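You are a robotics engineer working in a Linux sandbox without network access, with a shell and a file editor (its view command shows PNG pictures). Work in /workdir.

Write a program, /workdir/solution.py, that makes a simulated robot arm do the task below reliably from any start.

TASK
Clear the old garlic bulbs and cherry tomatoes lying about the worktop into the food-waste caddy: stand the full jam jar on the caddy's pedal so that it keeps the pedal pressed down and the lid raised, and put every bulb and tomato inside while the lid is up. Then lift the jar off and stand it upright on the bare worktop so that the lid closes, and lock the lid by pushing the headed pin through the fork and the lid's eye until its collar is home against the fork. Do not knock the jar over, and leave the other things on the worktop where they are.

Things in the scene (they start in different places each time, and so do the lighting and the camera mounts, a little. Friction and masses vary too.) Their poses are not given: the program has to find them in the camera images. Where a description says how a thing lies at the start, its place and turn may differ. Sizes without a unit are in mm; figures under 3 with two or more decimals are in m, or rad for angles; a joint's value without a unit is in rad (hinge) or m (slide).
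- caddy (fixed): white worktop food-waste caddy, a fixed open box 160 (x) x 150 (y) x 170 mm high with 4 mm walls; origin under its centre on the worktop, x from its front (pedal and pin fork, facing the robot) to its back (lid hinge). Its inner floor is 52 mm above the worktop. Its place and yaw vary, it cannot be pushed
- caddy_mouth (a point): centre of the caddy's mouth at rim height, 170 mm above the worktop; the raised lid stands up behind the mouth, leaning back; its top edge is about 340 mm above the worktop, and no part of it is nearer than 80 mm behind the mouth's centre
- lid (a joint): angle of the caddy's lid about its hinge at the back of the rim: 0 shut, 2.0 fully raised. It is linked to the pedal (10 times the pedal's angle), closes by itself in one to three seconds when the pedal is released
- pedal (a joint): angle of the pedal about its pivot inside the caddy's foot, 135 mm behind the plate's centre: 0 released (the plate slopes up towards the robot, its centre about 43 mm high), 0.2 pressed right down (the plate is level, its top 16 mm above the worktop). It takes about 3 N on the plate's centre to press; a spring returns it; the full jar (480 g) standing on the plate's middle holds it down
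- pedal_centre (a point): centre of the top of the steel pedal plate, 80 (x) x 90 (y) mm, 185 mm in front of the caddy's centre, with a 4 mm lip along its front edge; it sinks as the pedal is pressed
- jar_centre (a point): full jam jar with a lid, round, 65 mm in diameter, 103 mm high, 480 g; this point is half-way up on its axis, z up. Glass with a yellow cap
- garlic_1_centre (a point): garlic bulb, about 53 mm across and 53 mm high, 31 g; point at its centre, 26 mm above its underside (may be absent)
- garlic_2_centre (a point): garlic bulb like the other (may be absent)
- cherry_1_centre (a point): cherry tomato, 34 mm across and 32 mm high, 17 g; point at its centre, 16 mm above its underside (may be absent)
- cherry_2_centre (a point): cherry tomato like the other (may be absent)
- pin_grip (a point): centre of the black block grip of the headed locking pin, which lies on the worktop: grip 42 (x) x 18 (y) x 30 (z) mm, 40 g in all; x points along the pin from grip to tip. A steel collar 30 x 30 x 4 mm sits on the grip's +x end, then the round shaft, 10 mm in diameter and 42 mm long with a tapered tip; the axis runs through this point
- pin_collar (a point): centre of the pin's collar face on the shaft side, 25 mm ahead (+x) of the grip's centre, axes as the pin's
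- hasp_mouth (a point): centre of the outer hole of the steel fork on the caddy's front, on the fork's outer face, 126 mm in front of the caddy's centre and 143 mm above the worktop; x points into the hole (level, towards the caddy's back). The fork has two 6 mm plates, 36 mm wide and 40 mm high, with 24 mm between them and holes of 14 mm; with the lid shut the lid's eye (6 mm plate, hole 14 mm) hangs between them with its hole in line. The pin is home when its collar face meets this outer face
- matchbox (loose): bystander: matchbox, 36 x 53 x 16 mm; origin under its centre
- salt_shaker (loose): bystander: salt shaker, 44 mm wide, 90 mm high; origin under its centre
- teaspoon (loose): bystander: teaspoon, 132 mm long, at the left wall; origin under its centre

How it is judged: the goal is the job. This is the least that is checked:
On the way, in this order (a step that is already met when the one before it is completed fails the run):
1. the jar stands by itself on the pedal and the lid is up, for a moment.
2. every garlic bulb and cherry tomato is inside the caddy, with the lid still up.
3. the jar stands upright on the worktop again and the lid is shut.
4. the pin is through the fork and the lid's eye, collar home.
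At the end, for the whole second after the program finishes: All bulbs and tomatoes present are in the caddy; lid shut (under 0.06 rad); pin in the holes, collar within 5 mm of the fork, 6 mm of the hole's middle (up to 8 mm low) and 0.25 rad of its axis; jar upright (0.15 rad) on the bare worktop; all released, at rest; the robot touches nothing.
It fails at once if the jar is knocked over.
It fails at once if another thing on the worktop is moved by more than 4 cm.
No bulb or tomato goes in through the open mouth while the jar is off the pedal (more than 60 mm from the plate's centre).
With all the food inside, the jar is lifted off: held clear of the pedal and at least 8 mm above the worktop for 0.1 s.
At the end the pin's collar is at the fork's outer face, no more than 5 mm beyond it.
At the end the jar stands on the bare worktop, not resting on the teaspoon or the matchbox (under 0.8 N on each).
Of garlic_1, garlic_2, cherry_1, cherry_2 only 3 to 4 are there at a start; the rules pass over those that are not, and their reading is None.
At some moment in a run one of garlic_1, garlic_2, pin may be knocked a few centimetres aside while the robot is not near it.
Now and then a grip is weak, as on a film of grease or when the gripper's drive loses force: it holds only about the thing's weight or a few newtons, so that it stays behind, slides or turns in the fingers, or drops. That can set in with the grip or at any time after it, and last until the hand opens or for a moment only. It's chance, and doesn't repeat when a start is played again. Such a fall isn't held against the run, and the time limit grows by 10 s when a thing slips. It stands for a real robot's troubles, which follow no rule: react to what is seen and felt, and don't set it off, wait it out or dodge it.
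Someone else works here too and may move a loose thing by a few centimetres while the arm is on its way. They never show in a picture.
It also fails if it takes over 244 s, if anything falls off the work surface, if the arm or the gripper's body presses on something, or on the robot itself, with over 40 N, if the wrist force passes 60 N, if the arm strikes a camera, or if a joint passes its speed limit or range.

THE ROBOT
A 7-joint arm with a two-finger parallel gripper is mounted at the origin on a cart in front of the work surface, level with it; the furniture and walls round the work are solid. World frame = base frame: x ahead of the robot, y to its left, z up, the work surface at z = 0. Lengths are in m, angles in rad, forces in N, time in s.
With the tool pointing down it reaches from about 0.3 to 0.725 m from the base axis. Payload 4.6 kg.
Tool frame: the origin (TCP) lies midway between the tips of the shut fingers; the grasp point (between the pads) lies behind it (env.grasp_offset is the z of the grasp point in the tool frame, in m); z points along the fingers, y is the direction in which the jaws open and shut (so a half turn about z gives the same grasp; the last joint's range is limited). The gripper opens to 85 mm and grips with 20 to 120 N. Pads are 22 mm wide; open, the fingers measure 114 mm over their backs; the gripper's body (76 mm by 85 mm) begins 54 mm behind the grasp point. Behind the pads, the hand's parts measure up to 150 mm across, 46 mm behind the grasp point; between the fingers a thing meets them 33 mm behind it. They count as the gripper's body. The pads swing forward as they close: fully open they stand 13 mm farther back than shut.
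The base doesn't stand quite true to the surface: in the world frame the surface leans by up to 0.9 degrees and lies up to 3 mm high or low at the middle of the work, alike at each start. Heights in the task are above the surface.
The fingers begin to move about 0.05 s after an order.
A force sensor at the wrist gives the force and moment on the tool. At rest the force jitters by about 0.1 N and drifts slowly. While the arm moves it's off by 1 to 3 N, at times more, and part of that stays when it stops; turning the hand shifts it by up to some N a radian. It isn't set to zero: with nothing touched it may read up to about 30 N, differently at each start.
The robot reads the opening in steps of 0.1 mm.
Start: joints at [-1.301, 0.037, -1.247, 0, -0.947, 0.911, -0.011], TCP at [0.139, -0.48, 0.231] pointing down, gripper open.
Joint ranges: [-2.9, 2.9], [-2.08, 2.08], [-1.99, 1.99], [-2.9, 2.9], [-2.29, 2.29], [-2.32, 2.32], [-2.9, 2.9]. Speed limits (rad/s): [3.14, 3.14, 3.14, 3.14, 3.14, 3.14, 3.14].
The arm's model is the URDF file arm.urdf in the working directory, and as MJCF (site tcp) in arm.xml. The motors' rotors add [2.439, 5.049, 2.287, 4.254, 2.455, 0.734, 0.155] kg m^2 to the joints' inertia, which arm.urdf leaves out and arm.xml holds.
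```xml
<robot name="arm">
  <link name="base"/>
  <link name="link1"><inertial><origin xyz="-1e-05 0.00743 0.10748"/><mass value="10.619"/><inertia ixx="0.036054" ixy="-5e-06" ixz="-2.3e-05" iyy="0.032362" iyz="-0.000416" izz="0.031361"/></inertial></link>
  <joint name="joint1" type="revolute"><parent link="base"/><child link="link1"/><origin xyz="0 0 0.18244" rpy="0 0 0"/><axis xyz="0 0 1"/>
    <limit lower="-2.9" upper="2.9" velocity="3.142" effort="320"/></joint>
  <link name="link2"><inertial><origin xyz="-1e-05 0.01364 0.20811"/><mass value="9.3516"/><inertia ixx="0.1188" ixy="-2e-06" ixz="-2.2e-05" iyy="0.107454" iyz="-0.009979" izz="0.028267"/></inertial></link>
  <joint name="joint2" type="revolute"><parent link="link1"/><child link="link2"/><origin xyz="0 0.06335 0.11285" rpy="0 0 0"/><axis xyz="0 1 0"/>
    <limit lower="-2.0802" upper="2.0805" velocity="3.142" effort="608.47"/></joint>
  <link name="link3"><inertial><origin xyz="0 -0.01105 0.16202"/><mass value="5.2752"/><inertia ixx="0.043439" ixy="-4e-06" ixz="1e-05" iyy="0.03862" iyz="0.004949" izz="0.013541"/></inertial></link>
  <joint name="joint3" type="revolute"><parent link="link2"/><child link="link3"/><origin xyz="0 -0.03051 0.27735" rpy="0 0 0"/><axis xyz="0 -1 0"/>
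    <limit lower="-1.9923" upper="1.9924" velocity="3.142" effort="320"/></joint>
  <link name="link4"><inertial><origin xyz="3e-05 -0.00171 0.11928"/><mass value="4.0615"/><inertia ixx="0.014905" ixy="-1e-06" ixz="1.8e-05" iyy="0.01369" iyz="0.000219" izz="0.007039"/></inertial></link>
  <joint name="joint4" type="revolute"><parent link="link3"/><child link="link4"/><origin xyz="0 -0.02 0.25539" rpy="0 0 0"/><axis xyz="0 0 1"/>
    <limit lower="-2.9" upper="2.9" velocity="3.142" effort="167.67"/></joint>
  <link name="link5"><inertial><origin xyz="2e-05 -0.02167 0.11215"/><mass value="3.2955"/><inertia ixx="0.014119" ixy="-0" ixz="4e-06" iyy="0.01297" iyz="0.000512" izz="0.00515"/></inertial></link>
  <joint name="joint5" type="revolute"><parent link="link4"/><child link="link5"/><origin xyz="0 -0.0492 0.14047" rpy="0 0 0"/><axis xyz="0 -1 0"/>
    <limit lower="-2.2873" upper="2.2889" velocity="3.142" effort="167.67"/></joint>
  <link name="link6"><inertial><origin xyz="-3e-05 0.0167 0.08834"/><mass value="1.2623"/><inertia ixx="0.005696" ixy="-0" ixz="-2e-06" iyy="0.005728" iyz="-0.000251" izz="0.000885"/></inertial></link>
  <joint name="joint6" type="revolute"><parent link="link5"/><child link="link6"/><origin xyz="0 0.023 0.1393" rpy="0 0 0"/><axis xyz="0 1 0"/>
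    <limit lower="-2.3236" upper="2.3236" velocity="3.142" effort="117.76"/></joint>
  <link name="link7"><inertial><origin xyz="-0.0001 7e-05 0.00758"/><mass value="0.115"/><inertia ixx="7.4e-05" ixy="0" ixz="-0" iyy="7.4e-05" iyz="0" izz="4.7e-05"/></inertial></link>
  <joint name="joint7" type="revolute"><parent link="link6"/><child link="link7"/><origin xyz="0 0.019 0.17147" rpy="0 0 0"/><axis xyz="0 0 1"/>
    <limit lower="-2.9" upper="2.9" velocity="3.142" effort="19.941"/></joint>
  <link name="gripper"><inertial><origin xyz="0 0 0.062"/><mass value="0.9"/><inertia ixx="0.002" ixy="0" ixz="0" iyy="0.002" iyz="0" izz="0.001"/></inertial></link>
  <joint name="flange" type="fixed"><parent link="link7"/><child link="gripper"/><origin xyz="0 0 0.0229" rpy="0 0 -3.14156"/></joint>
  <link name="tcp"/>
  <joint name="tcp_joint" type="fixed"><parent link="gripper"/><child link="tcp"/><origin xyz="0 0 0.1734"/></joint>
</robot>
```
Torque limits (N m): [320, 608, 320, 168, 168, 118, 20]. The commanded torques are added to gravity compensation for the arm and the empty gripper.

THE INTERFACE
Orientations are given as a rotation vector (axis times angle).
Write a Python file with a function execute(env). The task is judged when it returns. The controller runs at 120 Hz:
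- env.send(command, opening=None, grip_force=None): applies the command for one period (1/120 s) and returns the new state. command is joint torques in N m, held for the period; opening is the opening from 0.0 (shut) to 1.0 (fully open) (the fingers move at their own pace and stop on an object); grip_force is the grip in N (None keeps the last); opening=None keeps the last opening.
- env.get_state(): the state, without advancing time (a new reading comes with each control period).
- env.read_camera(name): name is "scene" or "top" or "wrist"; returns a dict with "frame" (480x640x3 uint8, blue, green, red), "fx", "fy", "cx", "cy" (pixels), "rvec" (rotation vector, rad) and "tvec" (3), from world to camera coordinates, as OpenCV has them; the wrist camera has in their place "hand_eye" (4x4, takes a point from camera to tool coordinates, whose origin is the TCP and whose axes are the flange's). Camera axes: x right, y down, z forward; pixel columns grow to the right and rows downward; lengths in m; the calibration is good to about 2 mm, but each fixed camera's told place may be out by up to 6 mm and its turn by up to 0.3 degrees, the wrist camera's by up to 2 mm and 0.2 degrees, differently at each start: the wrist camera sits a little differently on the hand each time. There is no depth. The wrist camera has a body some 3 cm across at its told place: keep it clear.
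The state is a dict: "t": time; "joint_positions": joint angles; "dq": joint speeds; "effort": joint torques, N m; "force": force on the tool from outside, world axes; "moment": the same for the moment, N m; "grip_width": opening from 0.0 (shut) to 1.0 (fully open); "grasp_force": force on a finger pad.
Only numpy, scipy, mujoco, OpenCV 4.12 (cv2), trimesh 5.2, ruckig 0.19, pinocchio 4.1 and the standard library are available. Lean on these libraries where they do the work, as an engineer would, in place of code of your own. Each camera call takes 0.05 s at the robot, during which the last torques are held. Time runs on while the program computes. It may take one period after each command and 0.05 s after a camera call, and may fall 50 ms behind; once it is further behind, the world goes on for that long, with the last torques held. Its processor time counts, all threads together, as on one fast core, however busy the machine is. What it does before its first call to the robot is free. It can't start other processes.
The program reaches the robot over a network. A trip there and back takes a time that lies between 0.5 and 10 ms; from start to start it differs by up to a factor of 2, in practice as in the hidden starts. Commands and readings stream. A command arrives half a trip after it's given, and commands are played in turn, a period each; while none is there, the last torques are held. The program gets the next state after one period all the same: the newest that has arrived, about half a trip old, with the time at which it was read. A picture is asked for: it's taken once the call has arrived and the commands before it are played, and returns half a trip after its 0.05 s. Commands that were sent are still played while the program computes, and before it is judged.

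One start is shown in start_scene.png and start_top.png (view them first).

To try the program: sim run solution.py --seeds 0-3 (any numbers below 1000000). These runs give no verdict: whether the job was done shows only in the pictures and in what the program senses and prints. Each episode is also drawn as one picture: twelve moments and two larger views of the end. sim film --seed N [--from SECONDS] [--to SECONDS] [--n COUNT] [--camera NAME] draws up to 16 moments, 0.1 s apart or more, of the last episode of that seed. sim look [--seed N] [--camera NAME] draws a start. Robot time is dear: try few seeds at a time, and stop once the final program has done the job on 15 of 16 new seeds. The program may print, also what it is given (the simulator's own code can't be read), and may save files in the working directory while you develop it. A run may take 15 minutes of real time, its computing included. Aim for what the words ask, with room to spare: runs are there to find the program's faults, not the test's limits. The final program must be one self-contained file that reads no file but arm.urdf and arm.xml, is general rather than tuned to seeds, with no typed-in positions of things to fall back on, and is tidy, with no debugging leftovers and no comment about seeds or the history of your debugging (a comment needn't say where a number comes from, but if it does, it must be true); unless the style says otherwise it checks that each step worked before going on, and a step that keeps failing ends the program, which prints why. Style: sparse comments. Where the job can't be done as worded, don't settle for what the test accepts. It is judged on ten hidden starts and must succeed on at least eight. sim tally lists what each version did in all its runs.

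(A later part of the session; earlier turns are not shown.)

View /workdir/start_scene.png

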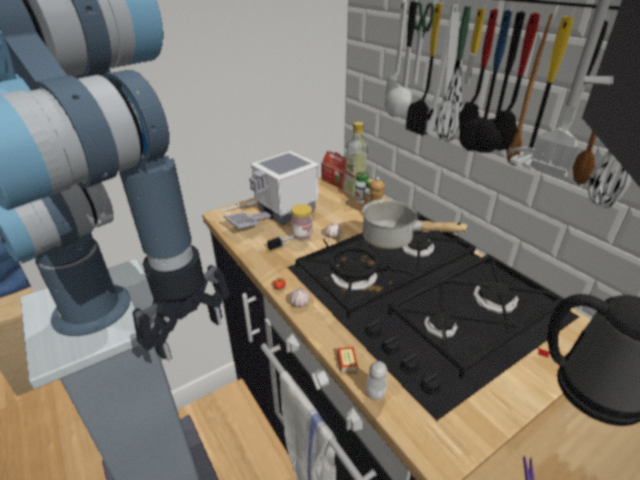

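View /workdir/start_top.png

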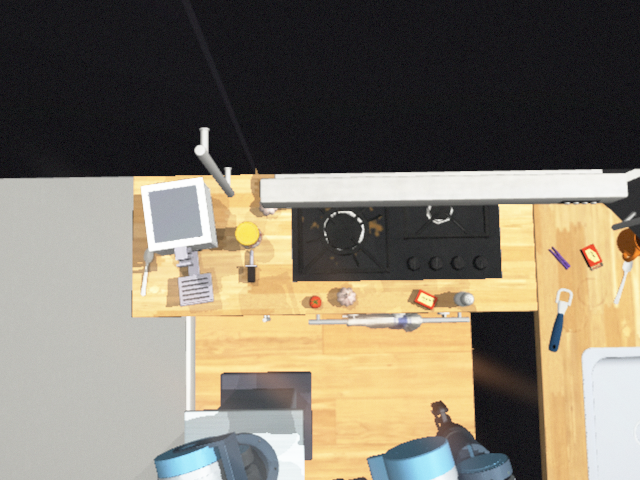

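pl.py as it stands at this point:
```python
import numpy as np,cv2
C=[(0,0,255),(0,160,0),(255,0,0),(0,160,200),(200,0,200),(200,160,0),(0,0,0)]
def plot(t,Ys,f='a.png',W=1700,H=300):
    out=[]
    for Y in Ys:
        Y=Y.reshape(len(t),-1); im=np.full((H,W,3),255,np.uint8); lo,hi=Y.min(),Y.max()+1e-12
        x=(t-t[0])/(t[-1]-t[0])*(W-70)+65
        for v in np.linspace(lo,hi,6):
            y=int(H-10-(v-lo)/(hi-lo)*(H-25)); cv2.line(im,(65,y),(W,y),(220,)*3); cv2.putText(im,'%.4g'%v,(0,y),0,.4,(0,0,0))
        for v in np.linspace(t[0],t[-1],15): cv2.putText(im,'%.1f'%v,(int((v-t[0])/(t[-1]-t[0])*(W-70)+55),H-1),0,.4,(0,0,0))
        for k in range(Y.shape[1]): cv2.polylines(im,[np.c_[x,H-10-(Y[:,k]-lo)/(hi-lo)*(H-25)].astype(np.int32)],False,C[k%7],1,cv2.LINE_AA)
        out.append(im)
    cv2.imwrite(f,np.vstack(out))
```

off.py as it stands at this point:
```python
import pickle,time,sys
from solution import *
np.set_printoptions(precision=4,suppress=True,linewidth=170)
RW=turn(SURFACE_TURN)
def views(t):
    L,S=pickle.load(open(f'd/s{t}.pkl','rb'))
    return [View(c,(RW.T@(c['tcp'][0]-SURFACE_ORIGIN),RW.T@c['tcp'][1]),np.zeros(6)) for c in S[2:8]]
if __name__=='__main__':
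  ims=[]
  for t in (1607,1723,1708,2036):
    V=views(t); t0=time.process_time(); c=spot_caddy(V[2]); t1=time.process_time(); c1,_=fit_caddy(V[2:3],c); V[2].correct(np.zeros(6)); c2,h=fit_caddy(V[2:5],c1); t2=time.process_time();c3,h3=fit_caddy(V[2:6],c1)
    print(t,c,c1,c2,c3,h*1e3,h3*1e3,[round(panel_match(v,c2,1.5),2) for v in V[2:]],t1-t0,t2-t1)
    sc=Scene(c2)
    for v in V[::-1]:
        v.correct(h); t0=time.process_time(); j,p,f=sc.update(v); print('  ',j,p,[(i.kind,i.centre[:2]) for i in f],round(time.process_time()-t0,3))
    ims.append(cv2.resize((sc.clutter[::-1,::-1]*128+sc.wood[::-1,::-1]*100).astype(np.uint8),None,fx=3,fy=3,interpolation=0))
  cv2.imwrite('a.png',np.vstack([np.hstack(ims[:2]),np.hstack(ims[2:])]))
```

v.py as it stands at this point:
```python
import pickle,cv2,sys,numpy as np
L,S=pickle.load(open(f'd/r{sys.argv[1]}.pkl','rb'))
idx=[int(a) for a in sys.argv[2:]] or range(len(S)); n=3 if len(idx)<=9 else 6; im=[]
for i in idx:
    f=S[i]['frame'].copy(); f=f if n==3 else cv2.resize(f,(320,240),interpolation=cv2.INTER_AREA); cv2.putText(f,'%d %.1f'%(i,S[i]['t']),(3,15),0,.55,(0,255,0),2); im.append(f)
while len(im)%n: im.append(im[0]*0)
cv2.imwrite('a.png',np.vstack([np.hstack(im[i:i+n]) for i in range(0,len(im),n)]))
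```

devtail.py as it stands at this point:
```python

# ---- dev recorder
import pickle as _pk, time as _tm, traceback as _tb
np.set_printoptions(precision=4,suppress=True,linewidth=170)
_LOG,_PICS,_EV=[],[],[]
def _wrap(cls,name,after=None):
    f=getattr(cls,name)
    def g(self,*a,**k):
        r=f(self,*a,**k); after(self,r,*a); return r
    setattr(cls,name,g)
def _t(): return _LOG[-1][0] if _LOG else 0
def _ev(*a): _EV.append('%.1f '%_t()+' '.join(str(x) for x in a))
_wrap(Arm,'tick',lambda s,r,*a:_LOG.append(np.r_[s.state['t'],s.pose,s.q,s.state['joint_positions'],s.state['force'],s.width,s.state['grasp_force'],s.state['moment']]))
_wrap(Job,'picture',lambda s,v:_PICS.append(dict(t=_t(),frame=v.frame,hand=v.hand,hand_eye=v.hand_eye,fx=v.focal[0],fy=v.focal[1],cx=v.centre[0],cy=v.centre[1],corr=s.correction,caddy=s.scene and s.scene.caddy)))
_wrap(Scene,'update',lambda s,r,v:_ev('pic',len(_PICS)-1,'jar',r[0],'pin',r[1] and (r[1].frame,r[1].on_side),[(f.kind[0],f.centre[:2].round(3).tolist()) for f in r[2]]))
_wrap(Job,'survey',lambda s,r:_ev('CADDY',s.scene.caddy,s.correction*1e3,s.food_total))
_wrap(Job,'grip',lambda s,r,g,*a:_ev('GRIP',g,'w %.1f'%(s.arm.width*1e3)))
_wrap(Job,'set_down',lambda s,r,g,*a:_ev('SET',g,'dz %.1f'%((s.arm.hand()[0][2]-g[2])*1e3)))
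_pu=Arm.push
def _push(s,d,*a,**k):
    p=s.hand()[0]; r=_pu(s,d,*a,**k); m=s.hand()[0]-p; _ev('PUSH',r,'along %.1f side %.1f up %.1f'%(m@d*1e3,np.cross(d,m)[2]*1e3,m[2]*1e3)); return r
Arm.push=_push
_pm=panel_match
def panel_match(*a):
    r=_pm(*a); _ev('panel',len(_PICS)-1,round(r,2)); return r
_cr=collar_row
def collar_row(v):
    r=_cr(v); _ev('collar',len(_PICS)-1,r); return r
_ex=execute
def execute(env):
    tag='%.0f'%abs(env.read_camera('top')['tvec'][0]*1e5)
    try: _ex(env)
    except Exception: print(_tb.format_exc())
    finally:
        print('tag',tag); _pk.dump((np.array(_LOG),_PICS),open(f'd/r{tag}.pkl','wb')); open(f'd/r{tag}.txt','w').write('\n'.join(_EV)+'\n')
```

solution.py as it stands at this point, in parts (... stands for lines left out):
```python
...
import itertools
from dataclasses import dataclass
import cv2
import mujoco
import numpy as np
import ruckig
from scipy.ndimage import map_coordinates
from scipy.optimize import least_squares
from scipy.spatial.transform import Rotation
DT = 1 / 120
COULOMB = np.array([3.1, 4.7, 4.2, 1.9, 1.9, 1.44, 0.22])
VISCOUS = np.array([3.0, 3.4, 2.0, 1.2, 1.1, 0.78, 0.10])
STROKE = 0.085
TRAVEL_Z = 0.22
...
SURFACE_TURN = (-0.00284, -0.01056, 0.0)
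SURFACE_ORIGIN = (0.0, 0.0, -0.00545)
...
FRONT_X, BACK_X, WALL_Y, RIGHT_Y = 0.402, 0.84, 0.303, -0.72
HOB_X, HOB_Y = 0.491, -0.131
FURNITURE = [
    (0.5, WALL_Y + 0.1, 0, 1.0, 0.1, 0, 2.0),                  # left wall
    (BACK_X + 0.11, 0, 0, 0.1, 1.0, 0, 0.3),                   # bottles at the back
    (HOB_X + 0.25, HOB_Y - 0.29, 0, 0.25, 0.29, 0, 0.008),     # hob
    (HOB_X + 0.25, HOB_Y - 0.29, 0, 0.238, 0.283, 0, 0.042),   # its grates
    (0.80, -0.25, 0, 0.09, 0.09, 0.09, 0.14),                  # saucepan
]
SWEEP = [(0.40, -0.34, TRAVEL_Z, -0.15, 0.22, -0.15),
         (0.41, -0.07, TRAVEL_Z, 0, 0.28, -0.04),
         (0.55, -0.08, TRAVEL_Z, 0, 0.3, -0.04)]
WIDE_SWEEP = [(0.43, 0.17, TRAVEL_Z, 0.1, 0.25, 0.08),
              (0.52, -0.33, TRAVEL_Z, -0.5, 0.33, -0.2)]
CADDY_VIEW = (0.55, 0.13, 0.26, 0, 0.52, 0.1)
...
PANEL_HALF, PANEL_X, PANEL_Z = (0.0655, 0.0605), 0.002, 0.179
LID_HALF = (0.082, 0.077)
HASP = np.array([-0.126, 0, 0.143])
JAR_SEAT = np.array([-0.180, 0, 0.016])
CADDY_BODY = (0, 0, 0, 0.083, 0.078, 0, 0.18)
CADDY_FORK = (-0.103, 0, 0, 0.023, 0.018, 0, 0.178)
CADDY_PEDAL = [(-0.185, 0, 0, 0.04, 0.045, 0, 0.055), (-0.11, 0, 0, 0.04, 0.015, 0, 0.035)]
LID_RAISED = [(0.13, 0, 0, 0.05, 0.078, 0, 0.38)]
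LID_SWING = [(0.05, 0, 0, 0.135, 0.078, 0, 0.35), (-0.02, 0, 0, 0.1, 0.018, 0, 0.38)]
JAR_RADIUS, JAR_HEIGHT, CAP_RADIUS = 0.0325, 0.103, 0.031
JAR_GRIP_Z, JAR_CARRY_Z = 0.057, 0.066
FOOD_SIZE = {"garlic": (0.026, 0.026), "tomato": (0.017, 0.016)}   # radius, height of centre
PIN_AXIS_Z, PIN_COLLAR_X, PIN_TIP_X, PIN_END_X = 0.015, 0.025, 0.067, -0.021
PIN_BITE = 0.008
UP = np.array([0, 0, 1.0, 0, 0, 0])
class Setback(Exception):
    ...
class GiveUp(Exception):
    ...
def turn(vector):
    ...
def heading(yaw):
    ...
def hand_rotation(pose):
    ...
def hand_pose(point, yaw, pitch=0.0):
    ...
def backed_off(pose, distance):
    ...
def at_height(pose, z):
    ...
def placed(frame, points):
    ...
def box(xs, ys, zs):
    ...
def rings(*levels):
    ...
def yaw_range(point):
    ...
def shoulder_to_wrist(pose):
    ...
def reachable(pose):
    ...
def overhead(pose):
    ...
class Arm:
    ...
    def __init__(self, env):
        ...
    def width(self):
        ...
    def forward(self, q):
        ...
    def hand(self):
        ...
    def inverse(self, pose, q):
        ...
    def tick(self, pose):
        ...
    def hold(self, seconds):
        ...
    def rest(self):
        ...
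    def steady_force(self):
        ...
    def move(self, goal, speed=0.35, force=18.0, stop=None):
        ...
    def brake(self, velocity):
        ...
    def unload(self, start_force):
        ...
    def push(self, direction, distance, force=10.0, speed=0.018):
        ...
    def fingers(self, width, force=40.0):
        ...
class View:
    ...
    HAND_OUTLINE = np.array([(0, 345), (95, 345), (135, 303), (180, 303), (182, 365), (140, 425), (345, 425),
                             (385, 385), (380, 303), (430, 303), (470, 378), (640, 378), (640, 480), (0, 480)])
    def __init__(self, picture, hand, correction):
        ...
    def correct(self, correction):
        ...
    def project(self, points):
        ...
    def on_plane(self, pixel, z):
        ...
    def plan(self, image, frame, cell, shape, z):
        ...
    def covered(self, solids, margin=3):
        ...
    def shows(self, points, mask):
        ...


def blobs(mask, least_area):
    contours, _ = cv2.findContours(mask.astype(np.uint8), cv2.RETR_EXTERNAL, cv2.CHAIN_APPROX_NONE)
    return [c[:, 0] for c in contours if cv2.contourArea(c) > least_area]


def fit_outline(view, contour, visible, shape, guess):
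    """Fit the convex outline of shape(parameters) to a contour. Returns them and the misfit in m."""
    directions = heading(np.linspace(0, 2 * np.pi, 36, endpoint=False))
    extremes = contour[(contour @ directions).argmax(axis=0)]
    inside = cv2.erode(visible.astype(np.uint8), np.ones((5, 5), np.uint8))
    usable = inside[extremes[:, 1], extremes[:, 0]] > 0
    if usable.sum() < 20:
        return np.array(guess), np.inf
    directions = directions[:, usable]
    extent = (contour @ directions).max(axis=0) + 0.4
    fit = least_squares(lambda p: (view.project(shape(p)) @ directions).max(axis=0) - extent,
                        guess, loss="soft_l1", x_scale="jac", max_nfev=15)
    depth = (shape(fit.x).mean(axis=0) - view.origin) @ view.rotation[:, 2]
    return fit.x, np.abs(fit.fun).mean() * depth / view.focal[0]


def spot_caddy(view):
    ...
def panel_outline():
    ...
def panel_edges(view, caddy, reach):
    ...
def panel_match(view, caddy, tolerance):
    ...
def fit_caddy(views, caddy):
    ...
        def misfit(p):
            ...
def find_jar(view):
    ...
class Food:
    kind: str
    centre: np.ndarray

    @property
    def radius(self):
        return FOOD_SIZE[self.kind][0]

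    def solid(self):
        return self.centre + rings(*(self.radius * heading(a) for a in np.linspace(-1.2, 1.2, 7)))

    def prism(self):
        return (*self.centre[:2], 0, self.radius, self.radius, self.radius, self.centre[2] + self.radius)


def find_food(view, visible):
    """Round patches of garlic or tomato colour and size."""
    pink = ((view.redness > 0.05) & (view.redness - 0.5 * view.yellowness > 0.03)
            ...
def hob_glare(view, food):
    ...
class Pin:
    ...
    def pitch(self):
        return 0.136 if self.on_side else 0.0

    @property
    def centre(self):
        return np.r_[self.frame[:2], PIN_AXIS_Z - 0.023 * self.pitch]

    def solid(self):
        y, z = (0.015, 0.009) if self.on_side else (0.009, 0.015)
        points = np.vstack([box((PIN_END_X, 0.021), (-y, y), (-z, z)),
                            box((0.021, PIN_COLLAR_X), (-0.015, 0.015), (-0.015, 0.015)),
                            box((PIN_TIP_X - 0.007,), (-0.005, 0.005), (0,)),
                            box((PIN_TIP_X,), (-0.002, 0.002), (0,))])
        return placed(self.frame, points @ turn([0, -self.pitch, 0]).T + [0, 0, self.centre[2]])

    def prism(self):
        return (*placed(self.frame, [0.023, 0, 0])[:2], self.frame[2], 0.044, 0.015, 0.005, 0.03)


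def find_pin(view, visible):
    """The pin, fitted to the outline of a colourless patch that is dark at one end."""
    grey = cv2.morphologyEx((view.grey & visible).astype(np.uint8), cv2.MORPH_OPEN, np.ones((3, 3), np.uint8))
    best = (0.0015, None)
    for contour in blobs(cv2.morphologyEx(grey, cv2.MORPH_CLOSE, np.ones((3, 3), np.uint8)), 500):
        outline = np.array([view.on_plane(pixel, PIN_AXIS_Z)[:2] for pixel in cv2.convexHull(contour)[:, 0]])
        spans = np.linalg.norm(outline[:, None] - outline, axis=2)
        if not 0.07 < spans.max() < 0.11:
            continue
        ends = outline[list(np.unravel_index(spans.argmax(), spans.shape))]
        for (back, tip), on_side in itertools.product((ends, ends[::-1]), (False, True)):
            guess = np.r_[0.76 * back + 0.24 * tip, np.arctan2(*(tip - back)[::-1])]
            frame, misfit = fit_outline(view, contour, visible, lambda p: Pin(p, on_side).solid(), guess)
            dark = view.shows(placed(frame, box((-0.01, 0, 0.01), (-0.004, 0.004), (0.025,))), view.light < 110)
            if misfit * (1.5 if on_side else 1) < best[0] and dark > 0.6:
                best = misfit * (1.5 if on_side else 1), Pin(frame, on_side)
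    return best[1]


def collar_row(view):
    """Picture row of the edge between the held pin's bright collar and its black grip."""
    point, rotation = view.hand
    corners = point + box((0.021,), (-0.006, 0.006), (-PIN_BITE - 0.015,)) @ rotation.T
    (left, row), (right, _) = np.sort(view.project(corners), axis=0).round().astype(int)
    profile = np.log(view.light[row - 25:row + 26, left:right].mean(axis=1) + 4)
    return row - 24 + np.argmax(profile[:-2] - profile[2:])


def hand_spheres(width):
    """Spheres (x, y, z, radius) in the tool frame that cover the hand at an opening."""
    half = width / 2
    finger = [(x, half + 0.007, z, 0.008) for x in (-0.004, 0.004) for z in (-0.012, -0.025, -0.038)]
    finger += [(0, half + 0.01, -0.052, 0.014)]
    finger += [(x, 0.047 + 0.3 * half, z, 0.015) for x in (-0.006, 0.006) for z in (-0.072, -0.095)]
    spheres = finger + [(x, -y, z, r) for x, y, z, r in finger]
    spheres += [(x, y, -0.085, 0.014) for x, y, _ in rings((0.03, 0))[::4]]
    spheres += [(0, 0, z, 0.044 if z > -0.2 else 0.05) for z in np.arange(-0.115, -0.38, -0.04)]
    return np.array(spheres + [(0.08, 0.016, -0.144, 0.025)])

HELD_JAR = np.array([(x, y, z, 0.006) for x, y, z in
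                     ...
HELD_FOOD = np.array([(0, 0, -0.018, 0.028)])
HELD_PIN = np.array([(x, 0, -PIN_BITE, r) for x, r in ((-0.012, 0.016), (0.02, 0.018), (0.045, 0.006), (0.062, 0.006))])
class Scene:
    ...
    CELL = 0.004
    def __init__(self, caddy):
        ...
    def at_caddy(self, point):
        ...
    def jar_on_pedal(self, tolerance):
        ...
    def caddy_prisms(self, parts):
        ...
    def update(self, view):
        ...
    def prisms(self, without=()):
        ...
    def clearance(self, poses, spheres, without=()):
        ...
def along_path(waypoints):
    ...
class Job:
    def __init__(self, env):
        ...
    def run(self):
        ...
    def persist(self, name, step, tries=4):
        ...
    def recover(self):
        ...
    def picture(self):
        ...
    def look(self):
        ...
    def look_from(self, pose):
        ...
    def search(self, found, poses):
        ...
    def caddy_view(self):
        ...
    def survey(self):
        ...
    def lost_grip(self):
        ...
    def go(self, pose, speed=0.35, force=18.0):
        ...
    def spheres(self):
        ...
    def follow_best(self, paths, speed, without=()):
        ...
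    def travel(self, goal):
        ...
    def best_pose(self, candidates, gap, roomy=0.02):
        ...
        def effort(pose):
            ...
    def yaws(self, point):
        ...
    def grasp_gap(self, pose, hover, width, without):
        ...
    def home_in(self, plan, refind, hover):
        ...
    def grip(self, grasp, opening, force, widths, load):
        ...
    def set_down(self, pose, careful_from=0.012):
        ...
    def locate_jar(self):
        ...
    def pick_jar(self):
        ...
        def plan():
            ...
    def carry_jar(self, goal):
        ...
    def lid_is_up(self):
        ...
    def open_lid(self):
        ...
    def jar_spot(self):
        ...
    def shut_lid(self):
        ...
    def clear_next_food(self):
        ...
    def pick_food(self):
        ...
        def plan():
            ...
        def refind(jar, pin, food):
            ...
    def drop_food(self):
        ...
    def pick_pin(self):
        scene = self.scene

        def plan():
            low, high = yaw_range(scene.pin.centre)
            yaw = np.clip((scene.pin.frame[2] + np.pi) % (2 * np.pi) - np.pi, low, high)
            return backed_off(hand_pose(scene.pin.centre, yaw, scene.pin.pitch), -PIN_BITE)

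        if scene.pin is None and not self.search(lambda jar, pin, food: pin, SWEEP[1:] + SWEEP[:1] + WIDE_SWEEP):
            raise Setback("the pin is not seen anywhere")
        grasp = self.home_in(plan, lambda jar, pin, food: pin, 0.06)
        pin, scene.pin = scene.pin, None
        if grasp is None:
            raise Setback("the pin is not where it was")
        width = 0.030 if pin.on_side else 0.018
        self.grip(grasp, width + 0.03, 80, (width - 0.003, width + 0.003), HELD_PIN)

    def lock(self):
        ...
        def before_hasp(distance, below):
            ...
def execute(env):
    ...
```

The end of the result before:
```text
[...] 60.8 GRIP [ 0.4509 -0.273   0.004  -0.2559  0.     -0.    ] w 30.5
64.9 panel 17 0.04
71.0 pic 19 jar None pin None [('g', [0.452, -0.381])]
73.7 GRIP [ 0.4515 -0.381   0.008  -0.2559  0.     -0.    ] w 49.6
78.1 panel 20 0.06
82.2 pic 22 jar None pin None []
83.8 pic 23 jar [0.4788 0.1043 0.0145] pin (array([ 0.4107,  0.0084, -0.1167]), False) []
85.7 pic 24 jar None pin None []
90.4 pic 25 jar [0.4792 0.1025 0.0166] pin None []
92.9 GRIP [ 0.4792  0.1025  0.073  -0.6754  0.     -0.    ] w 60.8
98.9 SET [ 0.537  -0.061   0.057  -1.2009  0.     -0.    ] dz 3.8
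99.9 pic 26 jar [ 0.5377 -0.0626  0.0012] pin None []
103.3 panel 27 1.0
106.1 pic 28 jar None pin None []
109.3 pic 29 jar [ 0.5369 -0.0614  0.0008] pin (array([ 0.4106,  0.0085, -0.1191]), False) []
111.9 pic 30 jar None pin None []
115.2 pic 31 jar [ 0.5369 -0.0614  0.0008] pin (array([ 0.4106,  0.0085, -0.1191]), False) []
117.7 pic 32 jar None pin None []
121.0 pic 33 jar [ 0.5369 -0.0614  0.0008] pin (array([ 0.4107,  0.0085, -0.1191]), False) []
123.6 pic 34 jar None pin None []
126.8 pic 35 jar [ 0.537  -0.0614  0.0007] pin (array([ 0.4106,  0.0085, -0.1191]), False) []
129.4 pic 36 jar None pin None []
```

```bash
cd /workdir; python v.py 16068 6 7 8 9 11 12 21 23 28
```

View /workdir/a.png

View /workdir/pics/film_7_2.png

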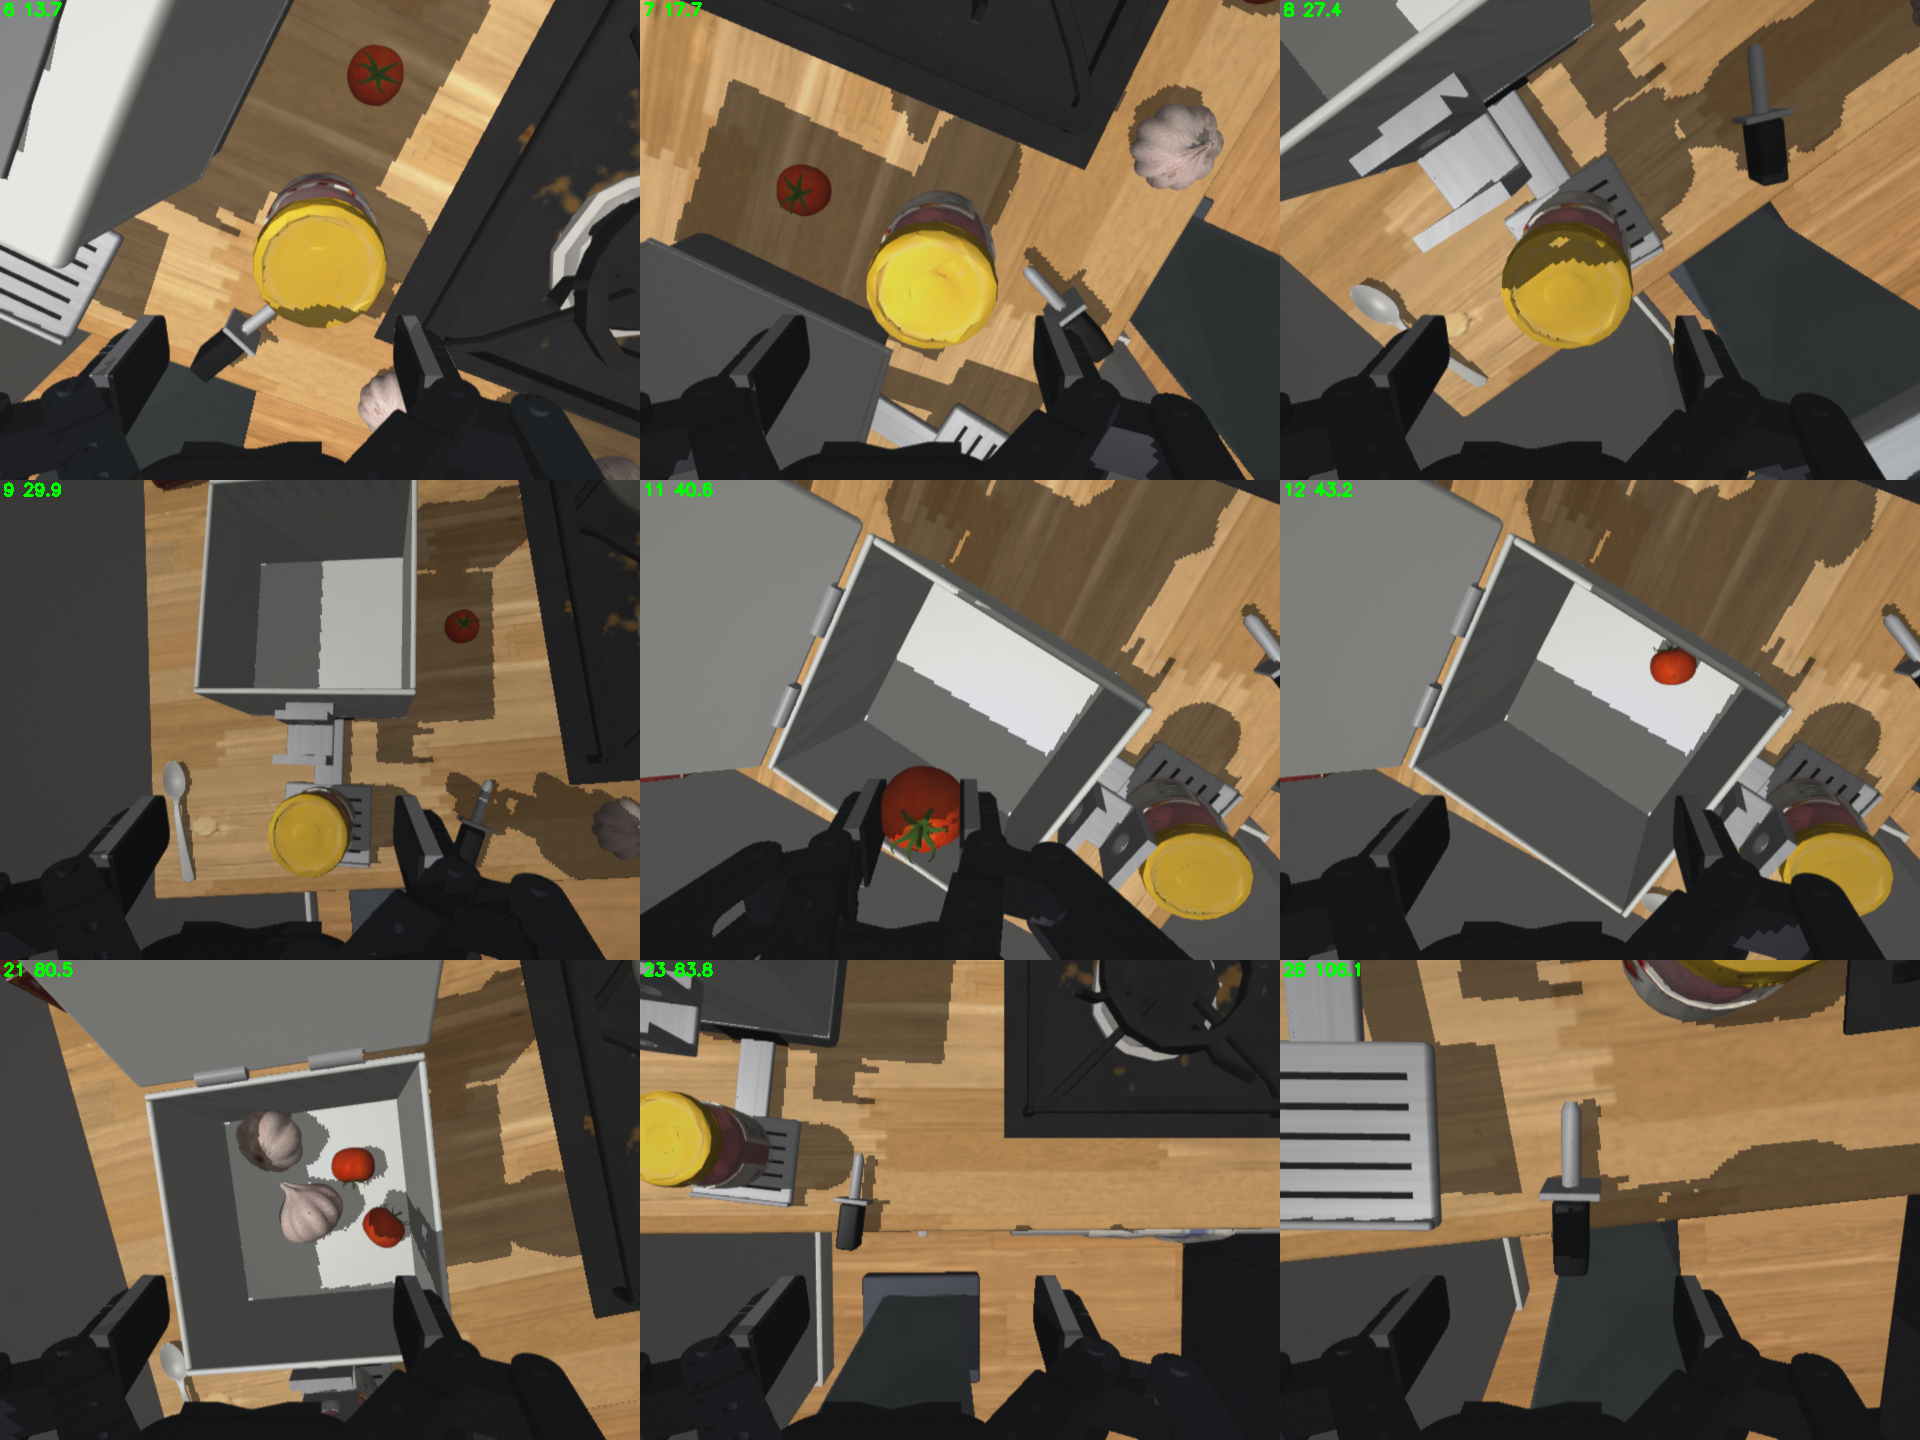

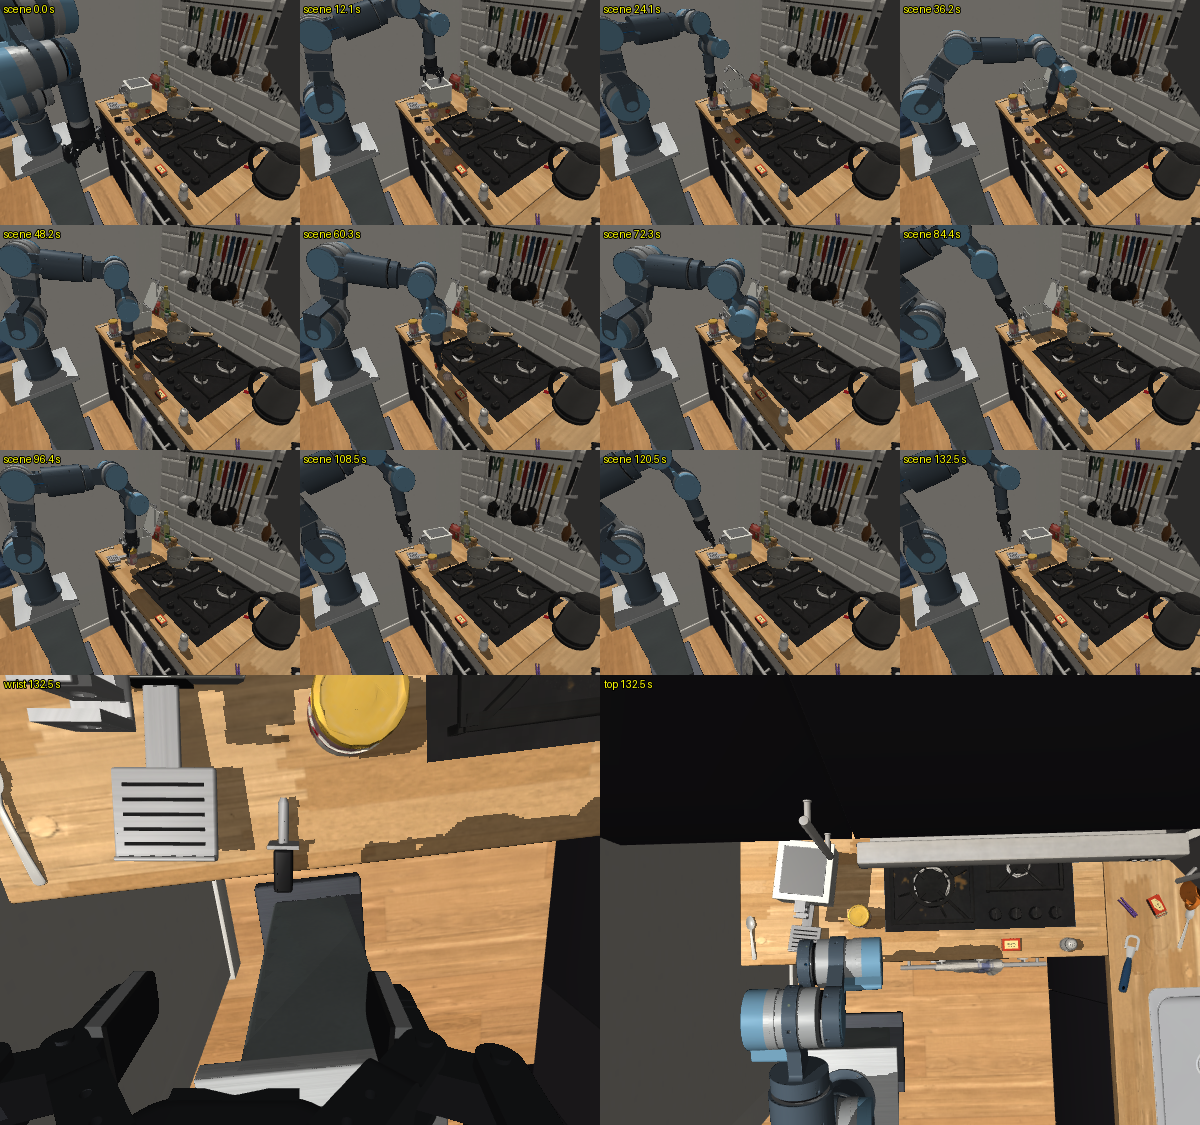

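```bash
cd /workdir; cat > sig.py <<'E'
import pickle,sys,numpy as np
from pl import plot
L,S=pickle.load(open(f'd/r{sys.argv[1]}.pkl','rb'))
L=L[(L[:,0]>float(sys.argv[2]))&(L[:,0]<float(sys.argv[3]))]
plot(L[:,0],[L[:,1:4]-L[0,1:4],L[:,21:24]-L[0,21:24],L[:,24]*1e3,L[:,25],L[:,26:29]],'b.png',H=240)
E
python - <<'E'
s=open('solution.py').read()
def R(a,b):
    global s
    assert s.count(a)==1,(a,s.count(a)); s=s.replace(a,b)
i=s.index("    def solid(self):\n        y, z = (0.015"); j=s.index("    def prism(self):\n        return (*placed(self.frame")
s=s[:i]+'''    def parts(self):
        y, z = (0.015, 0.009) if self.on_side else (0.009, 0.015)
        shaft = rings((0.005, PIN_COLLAR_X), (0.005, PIN_TIP_X - 0.006), (0.0025, PIN_TIP_X))[::4, ::-1]
        parts = [box((PIN_END_X, 0.021), (-y, y), (-z, z)),
                 box((0.021, PIN_COLLAR_X), (-0.015, 0.015), (-0.015, 0.015)), shaft]
        return [placed(self.frame, part @ turn([0, -self.pitch, 0]).T + [0, 0, self.centre[2]]) for part in parts]

    def solid(self):
        return np.vstack(self.parts())

'''+s[j:]
i=s.index("def find_pin"); j=s.index("def collar_row")
s=s[:i]+'''def find_pin(view, visible):
    """The pin, fitted to the outline of a colourless patch. Part of it may be out of sight."""
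    grey = cv2.morphologyEx((view.grey & visible).astype(np.uint8), cv2.MORPH_OPEN, np.ones((3, 3), np.uint8))
    grey = cv2.morphologyEx(grey, cv2.MORPH_CLOSE, np.ones((3, 3), np.uint8))
    best = (0.72, None)
    for contour in blobs(grey, 400):
        outline = np.array([view.on_plane(pixel, PIN_AXIS_Z)[:2] for pixel in cv2.convexHull(contour)[:, 0]])
        spans = np.linalg.norm(outline[:, None] - outline, axis=2)
        if not 0.045 < spans.max() < 0.11:
            continue
        patch = cv2.drawContours(np.zeros_like(grey), [contour], 0, 1, -1) > 0

        def overlap(pin):
            drawn = view.covered(pin.parts(), 0) & visible
            return np.count_nonzero(drawn & patch) / np.count_nonzero(drawn | patch)

        guesses = []
        for end in outline[list(np.unravel_index(spans.argmax(), spans.shape))]:
            axis = view.on_plane(np.argwhere(patch).mean(axis=0)[::-1], PIN_AXIS_Z)[:2] - end
            axis /= np.linalg.norm(axis)
            guesses += [np.r_[end + PIN_TIP_X * axis, np.arctan2(-axis[1], -axis[0])],
                        np.r_[end - PIN_END_X * axis, np.arctan2(axis[1], axis[0])]]
        for guess in sorted(guesses, key=lambda frame: -overlap(Pin(frame, False)))[:2]:
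            for on_side in (False, True):
                frame, misfit = fit_outline(view, contour, visible, lambda p: Pin(p, on_side).solid(), guess, 12)
                pin = Pin(frame, on_side)
                score = overlap(pin) - 0.02 * on_side
                if misfit < 0.002 and score > best[0] and view.shows(
                        placed(frame, box((-0.01, 0, 0.01), (-0.004, 0.004), (0.02,))), view.light < 110) > 0.6:
                    best = score, pin
    return best[1]


'''+s[j:]
R("def fit_outline(view, contour, visible, shape, guess):","def fit_outline(view, contour, visible, shape, guess, least_directions=26):")
R("usable.sum() < 20","usable.sum() < least_directions")
R("""        width = 0.030 if pin.on_side else 0.018
        self.grip(grasp, width + 0.03, 80, (width - 0.003, width + 0.003), HELD_PIN)
""","""        self.grip(grasp, 0.056, 80, (0.011, 0.033), HELD_PIN)
""")
R("""        pin, scene.pin = scene.pin, None
""","""        scene.pin = None
""")
open('solution.py','w').write(s)
E
cat > rep.py <<'E'
import pickle,sys,time
from solution import *
import solution
np.set_printoptions(precision=4,suppress=True,linewidth=170)
def load(tag):
    L,S=pickle.load(open(f'd/r{tag}.pkl','rb')); return S,S[-1]['corr'],S[-1]['caddy']
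def mk(c,h): return View(c,c['hand'],h)
if __name__=='__main__':
  S,h,cd=load(sys.argv[1]); sc=Scene(cd); ims=[]
  for i in [int(a) for a in sys.argv[2:]]:
    v=mk(S[i],h); t=time.process_time(); j,p,f=sc.update(v); print(i,j,p,[(x.kind,x.centre) for x in f],round(time.process_time()-t,3))
    im=v.frame.copy()
    for P in (p.parts() if p else [])+[x.solid() for x in f]: cv2.polylines(im,[(cv2.convexHull(v.project(P).astype(np.float32))*16).astype(np.int32)],True,(0,255,0),1,cv2.LINE_AA,4)
    ims.append(im)
  while len(ims)%3: ims.append(im*0)
  cv2.imwrite('a.png',np.vstack([np.hstack(ims[i:i+3]) for i in range(0,len(ims),3)]))
E
python rep.py 16068 1 2 8 13 23 28 ; python off.py | grep Pin; python rep.py 16068 1 2 8 13 23 28 >/dev/null; python sig.py 16068 91 100
```

View /workdir/a.png

View /workdir/b.png

```text
1 [ 0.5478 -0.0497  0.0007] Pin(frame=array([ 0.4426, -0.0309, -0.4383]), on_side=False) [('garlic', array([ 0.4507, -0.1674,  0.026 ])), ('tomato', array([ 0.4505, -0.2725,  0.016 ]))] 0.159
2 [ 0.5486 -0.05    0.0017] Pin(frame=array([ 0.4445, -0.0316, -0.4399]), on_side=False) [('tomato', array([ 0.6593, -0.0536,  0.016 ]))] 0.164
8 [0.4792 0.1025 0.0168] Pin(frame=array([ 0.4433, -0.0309, -0.4437]), on_side=False) [] 0.086
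13 None Pin(frame=array([ 0.4412, -0.0306, -0.4253]), on_side=False) [('garlic', array([ 0.4531, -0.1688,  0.026 ])), ('tomato', array([ 0.4512, -0.2729,  0.016 ]))] 0.097
23 None Pin(frame=array([ 0.4104,  0.0084, -0.1162]), on_side=False) [] 0.08
28 None Pin(frame=array([ 0.411 ,  0.0084, -0.1231]), on_side=False) [] 0.158
   [ 0.5486 -0.0528 -0.004 ] Pin(frame=array([ 0.4436, -0.0293, -0.4855]), on_side=False) [] 0.156
   None Pin(frame=array([ 0.4413, -0.0308, -0.3968]), on_side=False) [] 0.092
   [ 0.5486 -0.05    0.0016] Pin(frame=array([ 0.4451, -0.0307, -0.4567]), on_side=False) [('tomato', array([ 0.4501, -0.272 ])), ('tomato', array([ 0.6598, -0.0541]))] 0.089
   None Pin(frame=array([ 0.4805, -0.0369,  0.0323]), on_side=False) [] 0.311
   None Pin(frame=array([ 0.4798, -0.0358,  0.0029]), on_side=False) [] 0.213
   None Pin(frame=array([ 0.4806, -0.0372,  0.0379]), on_side=False) [] 0.167
   [ 0.6068 -0.0376  0.0004] Pin(frame=array([ 0.4805, -0.0387,  0.0674]), on_side=False) [('garlic', array([ 0.7033, -0.0694]))] 0.091
   None Pin(frame=array([ 0.4583, -0.0207, -0.4075]), on_side=False) [('tomato', array([ 0.4481, -0.1046]))] 0.204
   None Pin(frame=array([ 0.4589, -0.0228, -0.3983]), on_side=False) [] 0.094
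   [ 0.5999 -0.0677  0.0008] Pin(frame=array([ 0.4584, -0.0224, -0.3712]), on_side=False) [('garlic', array([ 0.4552, -0.2732])), ('garlic', array([ 0.7007, -0.0672])), ('tomato', array([ 0.449 , -0.1061]))] 0.092
   [ 0.6338 -0.0375  0.0004] Pin(frame=array([ 0.54  , -0.0534,  0.0965]), on_side=False) [] 0.114
   [ 0.6332 -0.0377 -0.0001] Pin(frame=array([ 0.5394, -0.0539,  0.1378]), on_side=False) [('tomato', array([ 0.701 , -0.0744]))] 0.101
```

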